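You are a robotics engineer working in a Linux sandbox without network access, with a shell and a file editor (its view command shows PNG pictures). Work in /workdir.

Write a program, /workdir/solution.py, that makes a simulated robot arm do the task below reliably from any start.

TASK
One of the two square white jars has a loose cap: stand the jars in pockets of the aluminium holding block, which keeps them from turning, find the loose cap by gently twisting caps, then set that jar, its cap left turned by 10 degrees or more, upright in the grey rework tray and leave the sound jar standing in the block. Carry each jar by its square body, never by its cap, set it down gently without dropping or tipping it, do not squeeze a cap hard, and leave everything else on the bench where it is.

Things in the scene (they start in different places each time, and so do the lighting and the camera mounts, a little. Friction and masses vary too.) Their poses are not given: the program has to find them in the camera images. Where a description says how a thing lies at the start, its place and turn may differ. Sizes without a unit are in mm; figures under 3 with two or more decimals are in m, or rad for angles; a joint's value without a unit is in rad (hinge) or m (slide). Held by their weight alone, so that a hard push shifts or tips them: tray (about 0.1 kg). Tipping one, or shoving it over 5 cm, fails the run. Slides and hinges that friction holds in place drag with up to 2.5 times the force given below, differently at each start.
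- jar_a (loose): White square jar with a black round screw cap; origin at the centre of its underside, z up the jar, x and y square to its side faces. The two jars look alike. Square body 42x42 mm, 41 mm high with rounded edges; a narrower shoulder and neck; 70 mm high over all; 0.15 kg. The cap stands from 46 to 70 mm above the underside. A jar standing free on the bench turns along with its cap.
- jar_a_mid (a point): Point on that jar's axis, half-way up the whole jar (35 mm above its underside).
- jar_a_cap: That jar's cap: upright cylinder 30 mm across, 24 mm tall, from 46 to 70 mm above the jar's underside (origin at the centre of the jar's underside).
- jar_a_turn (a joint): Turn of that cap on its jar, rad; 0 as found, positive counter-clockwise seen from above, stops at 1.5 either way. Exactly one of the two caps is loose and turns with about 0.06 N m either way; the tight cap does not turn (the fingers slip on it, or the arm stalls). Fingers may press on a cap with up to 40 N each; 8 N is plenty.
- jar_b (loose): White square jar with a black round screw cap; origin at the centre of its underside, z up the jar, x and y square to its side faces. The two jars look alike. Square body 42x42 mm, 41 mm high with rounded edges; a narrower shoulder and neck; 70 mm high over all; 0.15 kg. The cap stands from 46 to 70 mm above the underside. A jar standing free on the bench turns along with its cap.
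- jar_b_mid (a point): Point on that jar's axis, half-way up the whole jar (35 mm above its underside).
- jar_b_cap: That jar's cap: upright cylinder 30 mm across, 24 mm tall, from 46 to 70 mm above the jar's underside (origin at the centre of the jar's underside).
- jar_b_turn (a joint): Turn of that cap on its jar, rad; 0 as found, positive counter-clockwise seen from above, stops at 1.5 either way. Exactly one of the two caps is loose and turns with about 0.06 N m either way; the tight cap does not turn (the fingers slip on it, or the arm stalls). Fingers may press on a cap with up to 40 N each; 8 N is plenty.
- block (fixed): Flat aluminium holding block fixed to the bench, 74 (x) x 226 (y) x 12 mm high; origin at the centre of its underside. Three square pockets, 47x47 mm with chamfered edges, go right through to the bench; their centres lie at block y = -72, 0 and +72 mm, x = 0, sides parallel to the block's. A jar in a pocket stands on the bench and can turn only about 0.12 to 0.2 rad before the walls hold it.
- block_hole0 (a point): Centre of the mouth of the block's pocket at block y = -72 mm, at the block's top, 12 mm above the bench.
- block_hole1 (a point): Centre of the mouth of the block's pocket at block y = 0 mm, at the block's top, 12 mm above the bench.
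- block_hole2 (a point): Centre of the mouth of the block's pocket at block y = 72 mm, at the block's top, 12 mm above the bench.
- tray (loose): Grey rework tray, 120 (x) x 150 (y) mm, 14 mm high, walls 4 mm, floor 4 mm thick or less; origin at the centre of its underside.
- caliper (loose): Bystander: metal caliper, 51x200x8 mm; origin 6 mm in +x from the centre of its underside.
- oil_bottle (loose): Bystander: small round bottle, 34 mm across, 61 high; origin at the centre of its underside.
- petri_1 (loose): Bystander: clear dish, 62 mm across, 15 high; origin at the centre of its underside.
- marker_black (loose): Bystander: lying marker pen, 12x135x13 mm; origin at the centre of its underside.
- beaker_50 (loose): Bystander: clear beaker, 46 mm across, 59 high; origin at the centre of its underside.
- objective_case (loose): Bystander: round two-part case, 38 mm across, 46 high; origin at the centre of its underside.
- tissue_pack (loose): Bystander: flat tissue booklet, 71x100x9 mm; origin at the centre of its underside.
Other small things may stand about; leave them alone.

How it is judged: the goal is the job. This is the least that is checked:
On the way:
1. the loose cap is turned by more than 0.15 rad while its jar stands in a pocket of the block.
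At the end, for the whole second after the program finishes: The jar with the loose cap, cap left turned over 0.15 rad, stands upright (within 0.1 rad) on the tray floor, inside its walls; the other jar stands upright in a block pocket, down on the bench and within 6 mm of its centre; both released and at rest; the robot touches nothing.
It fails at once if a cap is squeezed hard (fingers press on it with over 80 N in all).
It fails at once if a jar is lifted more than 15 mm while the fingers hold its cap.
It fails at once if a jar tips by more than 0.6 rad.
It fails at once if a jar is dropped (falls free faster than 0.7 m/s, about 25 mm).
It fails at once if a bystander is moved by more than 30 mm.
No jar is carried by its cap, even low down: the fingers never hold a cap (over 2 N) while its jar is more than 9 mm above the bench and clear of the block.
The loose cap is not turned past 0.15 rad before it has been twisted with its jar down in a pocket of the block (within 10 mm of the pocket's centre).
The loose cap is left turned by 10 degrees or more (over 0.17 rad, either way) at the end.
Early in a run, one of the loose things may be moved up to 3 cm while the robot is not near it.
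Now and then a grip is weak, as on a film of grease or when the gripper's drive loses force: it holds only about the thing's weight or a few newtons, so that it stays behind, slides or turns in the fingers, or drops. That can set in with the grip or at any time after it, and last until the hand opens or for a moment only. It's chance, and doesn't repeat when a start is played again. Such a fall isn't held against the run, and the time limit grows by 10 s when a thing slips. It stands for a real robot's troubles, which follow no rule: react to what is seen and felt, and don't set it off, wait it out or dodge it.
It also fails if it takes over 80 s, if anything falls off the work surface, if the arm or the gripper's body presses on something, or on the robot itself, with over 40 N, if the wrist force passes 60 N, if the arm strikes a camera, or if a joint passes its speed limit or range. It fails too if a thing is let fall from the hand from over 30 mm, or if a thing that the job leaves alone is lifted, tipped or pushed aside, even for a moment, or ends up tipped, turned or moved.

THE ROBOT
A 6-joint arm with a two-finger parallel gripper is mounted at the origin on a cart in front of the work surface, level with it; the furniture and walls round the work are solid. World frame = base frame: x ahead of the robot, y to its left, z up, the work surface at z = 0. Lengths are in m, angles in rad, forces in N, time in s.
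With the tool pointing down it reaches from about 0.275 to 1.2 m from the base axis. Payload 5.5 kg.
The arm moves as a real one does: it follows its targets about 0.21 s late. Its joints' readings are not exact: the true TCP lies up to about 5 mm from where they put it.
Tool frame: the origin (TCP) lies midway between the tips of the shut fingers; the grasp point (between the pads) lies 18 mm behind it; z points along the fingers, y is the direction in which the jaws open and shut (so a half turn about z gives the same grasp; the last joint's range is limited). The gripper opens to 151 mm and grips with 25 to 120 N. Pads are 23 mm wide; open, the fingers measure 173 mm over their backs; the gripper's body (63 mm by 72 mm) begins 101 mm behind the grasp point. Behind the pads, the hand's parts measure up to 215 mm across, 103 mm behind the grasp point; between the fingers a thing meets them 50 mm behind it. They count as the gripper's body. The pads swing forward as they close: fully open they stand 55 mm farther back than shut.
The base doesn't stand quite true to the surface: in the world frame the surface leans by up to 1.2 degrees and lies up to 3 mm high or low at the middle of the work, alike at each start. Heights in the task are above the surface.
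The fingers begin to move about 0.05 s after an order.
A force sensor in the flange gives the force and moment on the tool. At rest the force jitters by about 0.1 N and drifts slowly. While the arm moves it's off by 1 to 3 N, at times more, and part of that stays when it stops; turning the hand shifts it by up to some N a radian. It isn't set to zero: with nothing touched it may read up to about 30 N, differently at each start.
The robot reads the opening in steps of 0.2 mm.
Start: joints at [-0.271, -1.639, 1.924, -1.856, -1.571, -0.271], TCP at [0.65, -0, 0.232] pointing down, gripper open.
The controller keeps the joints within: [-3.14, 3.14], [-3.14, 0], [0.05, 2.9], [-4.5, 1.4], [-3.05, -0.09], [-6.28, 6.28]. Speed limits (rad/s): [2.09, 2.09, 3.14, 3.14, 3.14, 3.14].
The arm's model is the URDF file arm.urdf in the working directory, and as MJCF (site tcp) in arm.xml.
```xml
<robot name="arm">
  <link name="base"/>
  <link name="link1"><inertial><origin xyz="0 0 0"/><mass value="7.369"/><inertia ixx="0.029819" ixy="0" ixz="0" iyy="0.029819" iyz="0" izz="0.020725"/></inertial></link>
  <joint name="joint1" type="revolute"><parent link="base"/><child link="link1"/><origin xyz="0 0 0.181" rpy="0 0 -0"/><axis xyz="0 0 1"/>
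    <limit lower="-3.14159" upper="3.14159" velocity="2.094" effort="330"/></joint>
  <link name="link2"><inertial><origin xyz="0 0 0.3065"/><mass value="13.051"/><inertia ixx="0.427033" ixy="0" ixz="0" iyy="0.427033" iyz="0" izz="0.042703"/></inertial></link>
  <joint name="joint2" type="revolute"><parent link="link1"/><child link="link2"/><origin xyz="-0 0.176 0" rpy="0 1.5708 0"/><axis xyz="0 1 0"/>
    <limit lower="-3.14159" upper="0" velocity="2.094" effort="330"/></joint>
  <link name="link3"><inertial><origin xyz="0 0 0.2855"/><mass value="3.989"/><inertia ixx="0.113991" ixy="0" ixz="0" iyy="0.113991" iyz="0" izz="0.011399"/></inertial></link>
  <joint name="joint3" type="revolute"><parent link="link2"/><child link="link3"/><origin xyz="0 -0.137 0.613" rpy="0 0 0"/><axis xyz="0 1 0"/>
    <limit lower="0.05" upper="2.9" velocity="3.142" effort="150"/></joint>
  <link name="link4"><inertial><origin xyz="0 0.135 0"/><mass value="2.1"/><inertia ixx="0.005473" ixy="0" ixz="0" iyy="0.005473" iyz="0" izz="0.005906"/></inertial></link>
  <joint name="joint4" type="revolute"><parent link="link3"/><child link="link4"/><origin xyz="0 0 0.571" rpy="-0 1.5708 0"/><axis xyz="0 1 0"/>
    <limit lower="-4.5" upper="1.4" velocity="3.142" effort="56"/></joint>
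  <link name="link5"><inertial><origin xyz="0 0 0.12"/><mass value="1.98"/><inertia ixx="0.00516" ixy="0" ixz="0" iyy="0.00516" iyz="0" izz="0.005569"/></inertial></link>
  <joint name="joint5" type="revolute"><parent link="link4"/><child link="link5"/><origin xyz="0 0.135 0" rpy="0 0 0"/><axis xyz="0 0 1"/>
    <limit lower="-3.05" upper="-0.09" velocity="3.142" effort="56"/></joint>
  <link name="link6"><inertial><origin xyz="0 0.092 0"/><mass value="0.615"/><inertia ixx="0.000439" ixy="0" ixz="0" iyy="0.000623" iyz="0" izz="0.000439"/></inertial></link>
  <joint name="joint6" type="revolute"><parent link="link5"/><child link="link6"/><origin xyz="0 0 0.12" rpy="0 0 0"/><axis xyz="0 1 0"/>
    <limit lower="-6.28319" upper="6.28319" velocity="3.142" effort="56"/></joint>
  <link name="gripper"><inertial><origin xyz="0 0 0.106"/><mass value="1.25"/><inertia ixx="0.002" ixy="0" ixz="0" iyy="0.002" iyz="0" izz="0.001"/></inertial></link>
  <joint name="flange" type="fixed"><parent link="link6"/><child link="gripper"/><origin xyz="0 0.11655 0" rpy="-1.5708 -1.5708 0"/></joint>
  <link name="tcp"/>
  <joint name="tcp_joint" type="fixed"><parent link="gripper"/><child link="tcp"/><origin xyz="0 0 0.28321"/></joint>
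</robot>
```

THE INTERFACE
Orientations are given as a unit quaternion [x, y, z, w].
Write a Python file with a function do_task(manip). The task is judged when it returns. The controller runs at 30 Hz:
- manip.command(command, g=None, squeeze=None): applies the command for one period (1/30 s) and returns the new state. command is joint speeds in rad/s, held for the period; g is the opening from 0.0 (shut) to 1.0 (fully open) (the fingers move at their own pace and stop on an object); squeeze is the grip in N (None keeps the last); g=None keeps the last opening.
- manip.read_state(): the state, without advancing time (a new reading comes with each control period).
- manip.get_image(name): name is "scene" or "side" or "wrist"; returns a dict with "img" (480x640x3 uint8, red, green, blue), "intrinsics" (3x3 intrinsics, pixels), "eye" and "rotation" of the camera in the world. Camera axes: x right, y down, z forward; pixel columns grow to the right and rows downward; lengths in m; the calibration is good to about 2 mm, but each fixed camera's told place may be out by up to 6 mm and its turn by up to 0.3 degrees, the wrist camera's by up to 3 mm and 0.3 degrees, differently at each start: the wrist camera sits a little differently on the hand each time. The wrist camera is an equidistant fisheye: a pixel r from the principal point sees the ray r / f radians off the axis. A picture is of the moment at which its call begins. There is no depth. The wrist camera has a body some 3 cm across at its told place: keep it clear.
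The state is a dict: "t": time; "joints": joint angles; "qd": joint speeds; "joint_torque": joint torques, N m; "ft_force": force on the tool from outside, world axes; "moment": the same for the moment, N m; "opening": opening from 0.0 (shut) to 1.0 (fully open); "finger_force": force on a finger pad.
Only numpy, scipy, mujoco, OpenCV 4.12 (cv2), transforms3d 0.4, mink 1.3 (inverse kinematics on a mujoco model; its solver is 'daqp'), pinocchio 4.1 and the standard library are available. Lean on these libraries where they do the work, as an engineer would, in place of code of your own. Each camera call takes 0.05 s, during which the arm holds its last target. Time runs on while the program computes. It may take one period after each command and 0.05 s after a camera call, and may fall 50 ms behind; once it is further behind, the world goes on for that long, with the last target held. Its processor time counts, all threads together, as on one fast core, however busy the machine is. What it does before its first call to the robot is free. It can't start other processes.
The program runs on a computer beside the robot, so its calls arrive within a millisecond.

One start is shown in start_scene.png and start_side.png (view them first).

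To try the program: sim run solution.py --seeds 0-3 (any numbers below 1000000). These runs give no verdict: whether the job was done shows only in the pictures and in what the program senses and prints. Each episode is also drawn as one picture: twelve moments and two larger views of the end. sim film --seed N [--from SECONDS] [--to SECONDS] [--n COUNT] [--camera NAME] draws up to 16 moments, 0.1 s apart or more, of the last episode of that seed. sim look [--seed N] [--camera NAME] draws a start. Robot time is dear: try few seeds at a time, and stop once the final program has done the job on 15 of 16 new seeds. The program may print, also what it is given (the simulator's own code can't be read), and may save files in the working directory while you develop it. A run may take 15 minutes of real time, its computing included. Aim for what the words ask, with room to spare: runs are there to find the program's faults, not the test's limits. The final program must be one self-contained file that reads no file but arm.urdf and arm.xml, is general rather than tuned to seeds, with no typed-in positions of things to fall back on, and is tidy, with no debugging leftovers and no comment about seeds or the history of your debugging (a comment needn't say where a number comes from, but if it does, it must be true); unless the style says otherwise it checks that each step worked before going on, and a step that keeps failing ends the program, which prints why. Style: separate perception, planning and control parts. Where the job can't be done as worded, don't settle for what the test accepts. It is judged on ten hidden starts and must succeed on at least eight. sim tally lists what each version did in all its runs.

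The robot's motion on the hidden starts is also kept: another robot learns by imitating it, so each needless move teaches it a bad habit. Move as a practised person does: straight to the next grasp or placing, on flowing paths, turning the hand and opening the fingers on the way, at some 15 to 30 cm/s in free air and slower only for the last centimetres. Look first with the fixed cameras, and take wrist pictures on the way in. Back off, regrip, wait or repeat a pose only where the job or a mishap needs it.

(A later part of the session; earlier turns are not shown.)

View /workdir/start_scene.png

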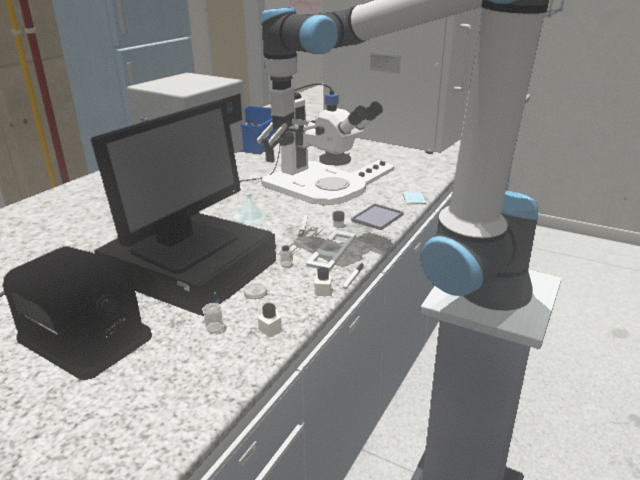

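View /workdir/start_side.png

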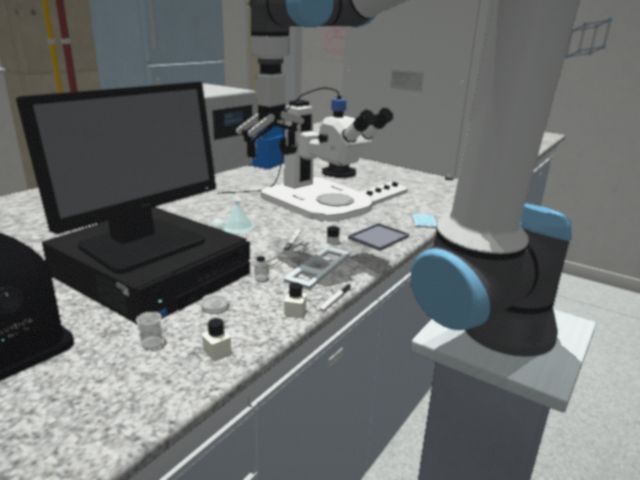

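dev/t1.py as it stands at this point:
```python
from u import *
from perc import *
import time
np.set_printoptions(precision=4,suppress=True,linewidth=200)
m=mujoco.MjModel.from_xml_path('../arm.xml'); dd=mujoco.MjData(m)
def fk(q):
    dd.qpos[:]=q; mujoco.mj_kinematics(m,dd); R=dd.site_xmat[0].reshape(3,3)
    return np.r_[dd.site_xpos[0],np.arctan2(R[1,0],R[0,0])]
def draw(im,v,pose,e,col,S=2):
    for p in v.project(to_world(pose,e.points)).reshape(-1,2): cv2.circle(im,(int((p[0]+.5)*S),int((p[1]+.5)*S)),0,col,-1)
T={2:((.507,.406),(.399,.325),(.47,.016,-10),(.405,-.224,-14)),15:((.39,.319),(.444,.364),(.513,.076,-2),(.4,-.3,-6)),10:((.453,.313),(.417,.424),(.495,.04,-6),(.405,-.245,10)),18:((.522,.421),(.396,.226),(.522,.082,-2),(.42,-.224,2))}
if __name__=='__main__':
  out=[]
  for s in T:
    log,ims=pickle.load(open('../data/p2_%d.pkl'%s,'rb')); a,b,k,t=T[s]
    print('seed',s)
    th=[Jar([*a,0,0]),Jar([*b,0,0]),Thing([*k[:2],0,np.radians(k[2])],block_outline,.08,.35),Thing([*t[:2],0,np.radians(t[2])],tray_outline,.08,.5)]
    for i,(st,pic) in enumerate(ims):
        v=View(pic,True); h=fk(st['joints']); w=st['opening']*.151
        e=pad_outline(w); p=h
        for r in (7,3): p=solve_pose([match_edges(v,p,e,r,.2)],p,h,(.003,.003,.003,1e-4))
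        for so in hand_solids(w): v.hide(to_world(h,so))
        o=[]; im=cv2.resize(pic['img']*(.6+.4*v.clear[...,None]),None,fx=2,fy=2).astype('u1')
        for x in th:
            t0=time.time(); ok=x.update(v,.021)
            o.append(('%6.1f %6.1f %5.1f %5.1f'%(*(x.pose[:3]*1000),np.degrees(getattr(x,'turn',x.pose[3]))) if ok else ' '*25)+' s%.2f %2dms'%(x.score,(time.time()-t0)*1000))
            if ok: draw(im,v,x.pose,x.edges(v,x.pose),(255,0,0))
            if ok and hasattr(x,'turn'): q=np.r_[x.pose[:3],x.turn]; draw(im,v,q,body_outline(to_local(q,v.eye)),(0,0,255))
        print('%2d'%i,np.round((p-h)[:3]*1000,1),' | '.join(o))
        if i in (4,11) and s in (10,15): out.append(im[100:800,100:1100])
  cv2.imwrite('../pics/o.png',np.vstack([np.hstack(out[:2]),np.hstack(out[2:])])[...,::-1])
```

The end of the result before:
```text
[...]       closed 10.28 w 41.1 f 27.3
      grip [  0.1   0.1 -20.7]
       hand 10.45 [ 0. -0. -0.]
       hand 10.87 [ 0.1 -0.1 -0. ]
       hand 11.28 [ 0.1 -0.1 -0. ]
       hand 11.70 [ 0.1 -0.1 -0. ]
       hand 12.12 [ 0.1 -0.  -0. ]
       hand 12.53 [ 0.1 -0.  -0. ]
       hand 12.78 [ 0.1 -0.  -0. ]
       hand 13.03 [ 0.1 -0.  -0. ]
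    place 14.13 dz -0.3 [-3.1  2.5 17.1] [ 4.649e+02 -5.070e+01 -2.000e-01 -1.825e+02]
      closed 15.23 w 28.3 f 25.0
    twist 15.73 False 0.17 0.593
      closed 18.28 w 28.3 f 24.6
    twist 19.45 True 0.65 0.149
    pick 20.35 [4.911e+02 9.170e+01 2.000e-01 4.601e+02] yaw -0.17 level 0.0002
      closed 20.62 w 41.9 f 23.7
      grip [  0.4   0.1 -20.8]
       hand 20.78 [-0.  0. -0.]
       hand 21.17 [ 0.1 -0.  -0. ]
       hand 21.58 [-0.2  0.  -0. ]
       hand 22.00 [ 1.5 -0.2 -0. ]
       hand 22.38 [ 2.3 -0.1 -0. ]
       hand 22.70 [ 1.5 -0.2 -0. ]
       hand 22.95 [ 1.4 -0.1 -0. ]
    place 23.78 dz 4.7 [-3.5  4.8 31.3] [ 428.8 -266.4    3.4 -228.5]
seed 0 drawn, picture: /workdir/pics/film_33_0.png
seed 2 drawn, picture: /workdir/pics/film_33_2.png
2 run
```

View /workdir/pics/film_33_2.png

```bash
cd /workdir/dev; cat > plot.py <<'E'
import sys,pickle,numpy as np,cv2
from sol import *
m=mujoco.MjModel.from_xml_path('../arm.xml'); dd=mujoco.MjData(m)
def fk(q):
    dd.qpos[:]=q; mujoco.mj_kinematics(m,dd); R=dd.site_xmat[0].reshape(3,3).copy(); A=BENCH_AXES.T@R
    return np.r_[(dd.site_xpos[0]-BENCH_ORIGIN)@BENCH_AXES,np.arctan2(A[1,0],A[0,0])],R
def series(s):
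    log,ims=pickle.load(open('../data/r%s.pkl'%s,'rb'))
    t=np.array([l[0]['t'] for l in log]); F=[fk(l[0]['joints']) for l in log]; P=np.array([f[0] for f in F])
    return dict(t=t,P=P,F=np.array([l[0]['ft_force'] for l in log]),M=np.array([l[0]['moment']@f[1][:,2] for l,f in zip(log,F)]),
      w=np.array([l[0]['opening']*151 for l in log]),ff=np.array([l[0]['finger_force'] for l in log]),ims=ims,log=log)
def plot(s,t0=0,t1=None):
    d=series(s); t=d['t']; t1=t1 or t[-1]; k=(t>=t0)&(t<=t1)
    V=np.gradient(d['P'],t,axis=0)
    rows=[('speed xy,z',[np.hypot(V[:,0],V[:,1]),V[:,2]]),('z',[d['P'][:,2]]),('yaw',[d['P'][:,3]]),('F',list((d['F']-d['F'][0]).T)),('Mz',[d['M']-d['M'][0]]),('w,ff',[d['w'].clip(0,70),d['ff']])]
    W,H=1800,170; im=np.full((H*len(rows),W,3),255,'u1')
    for r,(n,ys) in enumerate(rows):
        lo,hi=min(y[k].min() for y in ys),max(y[k].max() for y in ys)+1e-9
        for x in np.arange(np.ceil(t0),t1): X=int((x-t0)/(t1-t0)*W); cv2.line(im,(X,r*H),(X,r*H+H),(225,225,225)); cv2.putText(im,'%d'%x,(X,r*H+H-2),0,.35,(0,0,0))
        Y=int(r*H+H-8+lo/(hi-lo)*(H-16)); 
        if lo<0<hi: cv2.line(im,(0,Y),(W,Y),(200,200,200))
        for y,c in zip(ys,((0,0,220),(0,150,0),(220,0,0))): cv2.polylines(im,[np.c_[(t[k]-t0)/(t1-t0)*W,r*H+H-8-(y[k]-lo)/(hi-lo)*(H-16)].astype('i4')],False,c,1,cv2.LINE_AA)
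        cv2.putText(im,'%s [%.3f %.3f]'%(n,lo,hi),(5,r*H+14),0,.5,(0,0,0)); cv2.line(im,(0,r*H),(W,r*H),(0,0,0))
    cv2.imwrite('../pics/plot.png',im)
if __name__=='__main__': plot(sys.argv[1],*map(float,sys.argv[2:]))
E
python plot.py 2; python - <<'E'
from plot import *
np.set_printoptions(precision=2,suppress=True,linewidth=200)
d=series(2)
for a,b in ((6.5,7.4),(14.9,16.1),(18.1,19.7)):
  for i in np.where((d['t']>a)&(d['t']<b))[0]: print('%.2f'%d['t'][i],d['P'][i]*[1000,1000,1000,1],d['F'][i],'%.3f %.1f %.1f'%(d['M'][i],d['w'][i],d['ff'][i]))
  print()
print(np.unique(np.round(np.diff(d['t']),3),return_counts=True))
E
```

View /workdir/pics/plot.png

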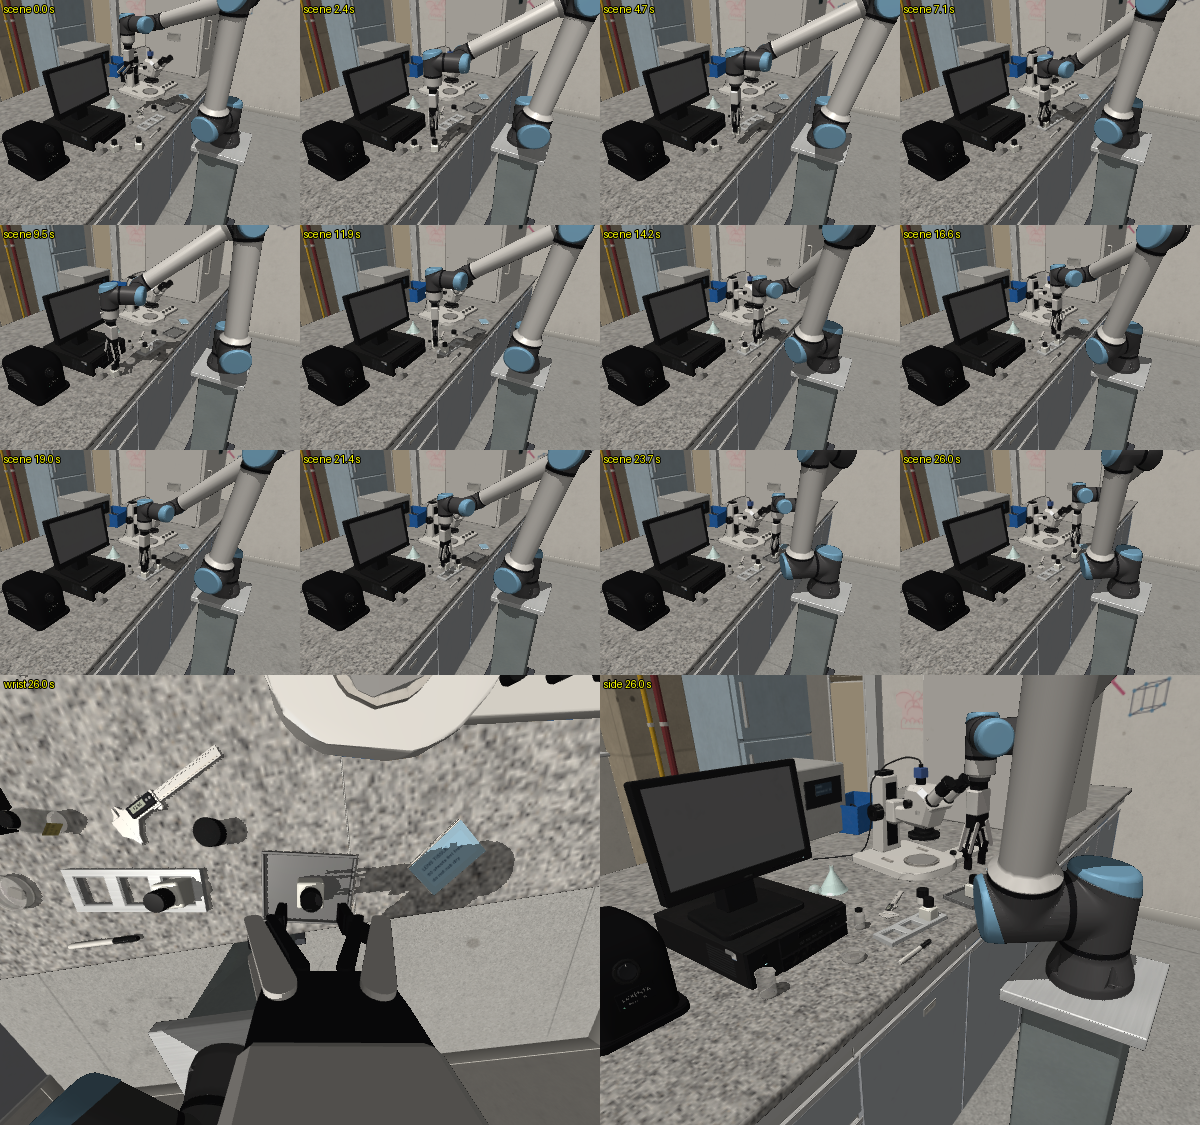

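```text
6.52 [489.9   92.17  25.2   -0.18] [-1.32 -2.68 -8.22] 0.006 41.1 25.6
6.55 [489.9   92.17  24.42  -0.18] [-0.33 -2.27 -8.17] -0.003 41.1 25.6
6.58 [489.9   92.17  23.73  -0.18] [-0.39 -2.39 -8.38] 0.003 41.1 25.6
6.62 [489.91  92.17  23.12  -0.18] [-1.15 -2.34 -8.28] 0.004 41.1 25.6
6.65 [489.92  92.17  22.56  -0.18] [-0.83 -2.01 -8.27] 0.003 41.1 25.6
6.68 [489.93  92.17  22.04  -0.18] [-0.75 -1.81 -8.43] -0.007 41.1 25.6
6.72 [489.93  92.17  21.55  -0.18] [ 0.25 -1.73 -8.63] 0.001 41.1 25.6
6.75 [489.93  92.17  21.08  -0.18] [ 0.39 -1.68 -8.07] -0.004 41.1 25.6
6.78 [489.94  92.16  20.63  -0.18] [ 0.27 -2.36 -8.3 ] -0.004 41.1 25.6
6.82 [489.94  92.17  20.2   -0.18] [ 0.73 -1.66 -7.58] -0.015 41.1 25.6
6.85 [489.95  92.16  19.77  -0.18] [-1.2  -1.43  2.64] -0.009 41.1 26.9
6.88 [490.31  92.1   19.65  -0.18] [-3.62 -1.24 11.33] 0.010 41.1 27.6
6.92 [490.64  92.03  19.59  -0.18] [ 0.44 -1.89 -5.65] -0.001 42.5 0.1
6.95 [490.34  92.09  19.26  -0.18] [-0.26 -1.66 -6.52] -0.004 47.4 0.0
6.98 [490.12  92.13  19.14  -0.18] [-0.33 -1.85 -5.94] -0.005 52.6 0.0
7.07 [489.99  92.15  19.37  -0.18] [-0.37 -2.15 -5.98] -0.002 60.0 0.0
7.10 [489.94  92.16  19.55  -0.18] [-0.77 -2.01 -6.3 ] -0.001 60.0 0.0
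7.13 [489.9   92.16  19.89  -0.18] [-0.21 -1.95 -6.38] 0.000 60.0 0.0
7.17 [489.86  92.16  20.54  -0.18] [-0.2  -1.85 -6.57] 0.003 60.0 0.0
7.20 [489.8   92.15  21.58  -0.18] [-1.13 -1.95 -6.77] 0.011 60.0 0.0
7.23 [489.75  92.15  23.13  -0.18] [-1.15 -2.36 -7.08] 0.010 60.0 0.0
7.27 [489.72  92.16  25.26  -0.18] [-1.02 -2.34 -6.46] 0.011 60.0 0.0
7.30 [489.71  92.17  28.05  -0.18] [-0.02 -2.25 -7.13] -0.008 60.0 0.0
7.33 [489.73  92.17  31.5   -0.18] [-0.89 -1.12 -8.8 ] 0.001 60.0 0.0
7.37 [489.79  92.17  35.58  -0.18] [-0.79 -1.02 -7.37] 0.000 60.0 0.0

14.93 [466.08 -51.18  49.68  -0.18] [-0.48 -1.77 -6.9 ] -0.003 50.0 0.0
14.97 [466.05 -51.17  50.21  -0.18] [-0.56 -1.83 -6.04] -0.001 50.0 0.0
15.00 [466.03 -51.15  50.61  -0.18] [-0.55 -1.43 -6.23] -0.006 50.0 0.0
15.03 [466.01 -51.14  50.9   -0.18] [-0.68 -1.91 -6.26] 0.005 48.6 0.0
15.07 [465.99 -51.13  51.13  -0.18] [-0.88 -1.2  -6.08] 0.010 43.7 0.0
15.10 [465.98 -51.13  51.29  -0.18] [-1.25 -0.95 -6.37] 0.007 38.4 0.0
15.13 [465.99 -51.13  51.42  -0.18] [-0.98 -1.56 -6.33] 0.011 32.9 0.0
15.17 [466.01 -51.17  51.54  -0.18] [-4.33 -1.49  7.73] 0.014 28.5 25.7
15.20 [466.2  -51.27  51.81  -0.18] [-0.73 -1.91 -5.57] 0.014 28.3 24.9
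15.23 [466.14 -51.23  51.8   -0.18] [-0.55 -2.28 -5.11] 0.005 28.3 25.0
15.27 [466.11 -51.21  51.81  -0.18] [-0.58 -2.21 -5.5 ] 0.000 28.3 25.0
15.30 [466.08 -51.19  51.81  -0.18] [-0.48 -1.86 -5.66] 0.006 28.3 24.9
15.33 [466.06 -51.18  51.81  -0.18] [-0.85 -1.72 -5.52] 0.009 28.3 24.9
15.37 [466.04 -51.17  51.81  -0.18] [-0.58 -1.61 -5.41] 0.008 28.3 25.0
15.40 [466.02 -51.16  51.81  -0.18] [-0.54 -1.85 -4.86] 0.016 28.3 25.0
15.43 [466.01 -51.15  51.81  -0.17] [-0.57 -1.88 -4.9 ] 0.007 28.3 25.0
15.47 [466.   -51.14  51.81  -0.17] [-0.87 -1.85 -4.26] 0.012 28.3 25.0
15.50 [465.99 -51.14  51.81  -0.16] [-1.13 -1.01 -4.81] 0.018 28.3 25.0
15.53 [465.99 -51.14  51.81  -0.14] [-1.28 -1.82 -5.57] 0.024 28.3 25.0
15.57 [465.98 -51.14  51.81  -0.13] [-1.13 -1.02 -4.59] 0.020 28.3 25.0
15.60 [465.98 -51.14  51.81  -0.11] [-1.09 -1.91 -5.29] 0.018 28.3 25.0
15.63 [465.98 -51.08  51.81  -0.09] [-1.31  1.03 -3.39] 0.109 28.3 25.2
15.67 [466.   -50.93  51.81  -0.06] [-0.43  3.94 -1.05] 0.189 28.3 25.4
15.70 [466.03 -50.78  51.81  -0.04] [-1.25  5.2   1.53] 0.245 28.3 25.6
15.73 [466.06 -50.64  51.82  -0.02] [-1.02  6.01  1.36] 0.604 28.3 25.6
15.77 [466.18 -50.64  51.89   0.01] [2.36 6.51 0.41] 0.478 28.3 25.5
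15.80 [466.3  -50.69  51.96   0.03] [ 2.01  2.32 -4.05] 0.108 29.7 4.3
15.83 [466.15 -50.88  51.9    0.04] [-0.52 -1.   -6.37] -0.018 34.6 0.0
15.87 [466.03 -50.93  51.84   0.04] [-0.66 -0.37 -6.17] -0.004 39.8 0.0
15.95 [466.   -50.83  51.84   0.02] [ 0.04 -1.35 -5.89] 0.007 53.3 0.0
15.98 [466.   -50.79  51.89   0.01] [-0.02 -1.47 -6.  ] 0.006 58.5 0.0
16.02 [465.96 -50.73  52.05   0.01] [-0.25 -2.29 -5.41] 0.010 59.8 0.0
16.05 [465.95 -50.69  52.41   0.  ] [-0.59 -1.54 -6.04] 0.012 60.0 0.0
16.08 [465.94 -50.66  53.02  -0.  ] [-0.58 -1.22 -6.42] 0.008 60.0 0.0

18.12 [491.03  91.58  53.13  -0.47] [-0.23 -2.3  -5.96] -0.005 43.7 0.0
18.15 [491.03  91.58  52.96  -0.47] [-0.54 -2.34 -6.32] -0.009 38.4 0.0
18.18 [491.04  91.58  52.84  -0.47] [-0.34 -2.25 -5.78] -0.009 32.9 0.0
18.22 [491.1   91.59  52.78  -0.47] [-3.43 -1.1  11.94] -0.016 28.5 25.4
18.25 [491.43  91.54  53.    -0.47] [-1.9  -1.56  1.19] -0.021 28.3 24.5
18.28 [491.43  91.54  52.97  -0.47] [-2.45 -1.32  2.41] -0.014 28.3 24.6
18.32 [491.45  91.54  52.96  -0.47] [-2.35 -1.42  2.65] -0.012 28.3 24.7
18.35 [491.46  91.54  52.96  -0.47] [-2.75 -1.59  3.14] -0.008 28.3 24.7
18.38 [491.48  91.54  52.96  -0.47] [-2.8  -1.66  3.67] 0.001 28.3 24.8
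18.42 [491.49  91.54  52.96  -0.47] [-3.21 -1.79  3.26] 0.005 28.3 24.8
18.45 [491.51  91.53  52.96  -0.46] [-2.29 -1.48  2.84] 0.022 28.3 24.7
18.48 [491.55  91.52  52.96  -0.46] [-1.53 -1.57  1.5 ] 0.027 28.3 24.6
18.52 [491.6   91.5   52.97  -0.45] [-0.95 -1.15  0.09] 0.027 28.3 24.6
18.55 [491.62  91.5   52.98  -0.44] [-1.14 -1.34 -0.81] 0.035 28.3 24.5
18.58 [491.64  91.49  52.98  -0.43] [-1.09 -1.38 -0.02] 0.037 28.3 24.5
18.62 [491.65  91.48  52.98  -0.41] [-1.47 -2.18 -0.11] 0.036 28.3 24.5
18.65 [491.66  91.5   52.97  -0.39] [-0.35 -0.85  0.67] 0.084 28.3 24.6
18.68 [491.65  91.62  52.96  -0.37] [-0.02  0.1   1.58] 0.113 28.3 24.7
18.72 [491.65  91.68  52.96  -0.35] [-0.97  0.79  0.84] 0.129 28.3 24.7
18.75 [491.65  91.69  52.96  -0.33] [-0.91  1.29  0.82] 0.135 28.3 24.7
18.78 [491.65  91.71  52.97  -0.3 ] [-0.19  1.94  1.57] 0.130 28.3 24.7
18.82 [491.65  91.72  52.97  -0.28] [-0.25  1.83  1.59] 0.136 28.3 24.7
18.85 [491.65  91.73  52.97  -0.25] [0.32 1.61 0.84] 0.123 28.3 24.7
18.88 [491.66  91.74  52.97  -0.23] [-0.47  1.35  0.09] 0.147 28.3 24.7
18.92 [491.66  91.75  52.97  -0.2 ] [-1.04  1.92  0.89] 0.142 28.3 24.6
18.95 [491.66  91.76  52.97  -0.17] [-0.48  2.47  0.71] 0.136 28.3 24.6
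18.98 [491.66  91.77  52.97  -0.15] [-0.92  2.69  0.42] 0.138 28.3 24.7
19.02 [491.67  91.78  52.97  -0.12] [-0.45  2.02  0.01] 0.135 28.3 24.7
19.05 [491.67  91.8   52.97  -0.1 ] [-1.28  1.78  0.5 ] 0.130 28.3 24.7
19.08 [491.67  91.8   52.97  -0.07] [-0.71  1.87  0.42] 0.148 28.3 24.7
19.12 [491.67  91.81  52.97  -0.04] [-0.42  2.07  1.42] 0.146 28.3 24.7
19.15 [491.67  91.82  52.97  -0.02] [-0.01  2.8   1.62] 0.135 28.3 24.7
19.18 [491.67  91.83  52.97   0.01] [-0.33  2.89  0.87] 0.137 28.3 24.7
19.22 [491.67  91.85  52.97   0.04] [-0.37  2.42  1.78] 0.132 28.3 24.7
19.25 [491.67  91.85  52.97   0.06] [-0.65  2.52  2.08] 0.142 28.3 24.7
19.28 [491.67  91.86  52.97   0.09] [-0.23  2.92  1.97] 0.133 28.3 24.7
19.32 [491.67  91.87  52.98   0.11] [0.04 3.42 2.  ] 0.137 28.3 24.7
19.35 [491.66  91.88  52.97   0.14] [-0.49  2.9   1.67] 0.133 28.3 24.7
19.38 [491.66  91.89  52.97   0.16] [0.29 3.4  0.8 ] 0.134 28.3 24.7
19.42 [491.67  91.9   52.98   0.17] [-0.56  3.16  0.92] 0.137 28.3 24.7
19.45 [491.66  91.9   52.97   0.19] [-0.12  4.22  1.39] 0.132 28.3 24.8
19.48 [491.66  91.91  52.98   0.2 ] [-0.51  4.16  1.16] 0.132 28.3 24.8
19.52 [491.64  91.91  52.96   0.21] [ 0.2   1.47 -5.6 ] 0.036 29.7 3.9
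19.55 [491.4   91.76  52.79   0.21] [-0.65 -1.34 -6.72] 0.006 34.6 0.0
19.58 [491.32  91.71  52.72   0.21] [-0.99 -1.02 -6.48] 0.012 39.8 0.0
19.62 [491.34  91.73  52.73   0.2 ] [-1.18 -1.36 -6.26] 0.014 45.3 0.0
19.65 [491.4   91.76  52.77   0.2 ] [-0.4  -1.12 -6.37] 0.012 50.6 0.0
19.68 [491.45  91.79  52.81   0.2 ] [-0.62 -1.51 -6.31] 0.013 55.9 0.0

(array([0.03, 0.08]), array([609,  53]))
```

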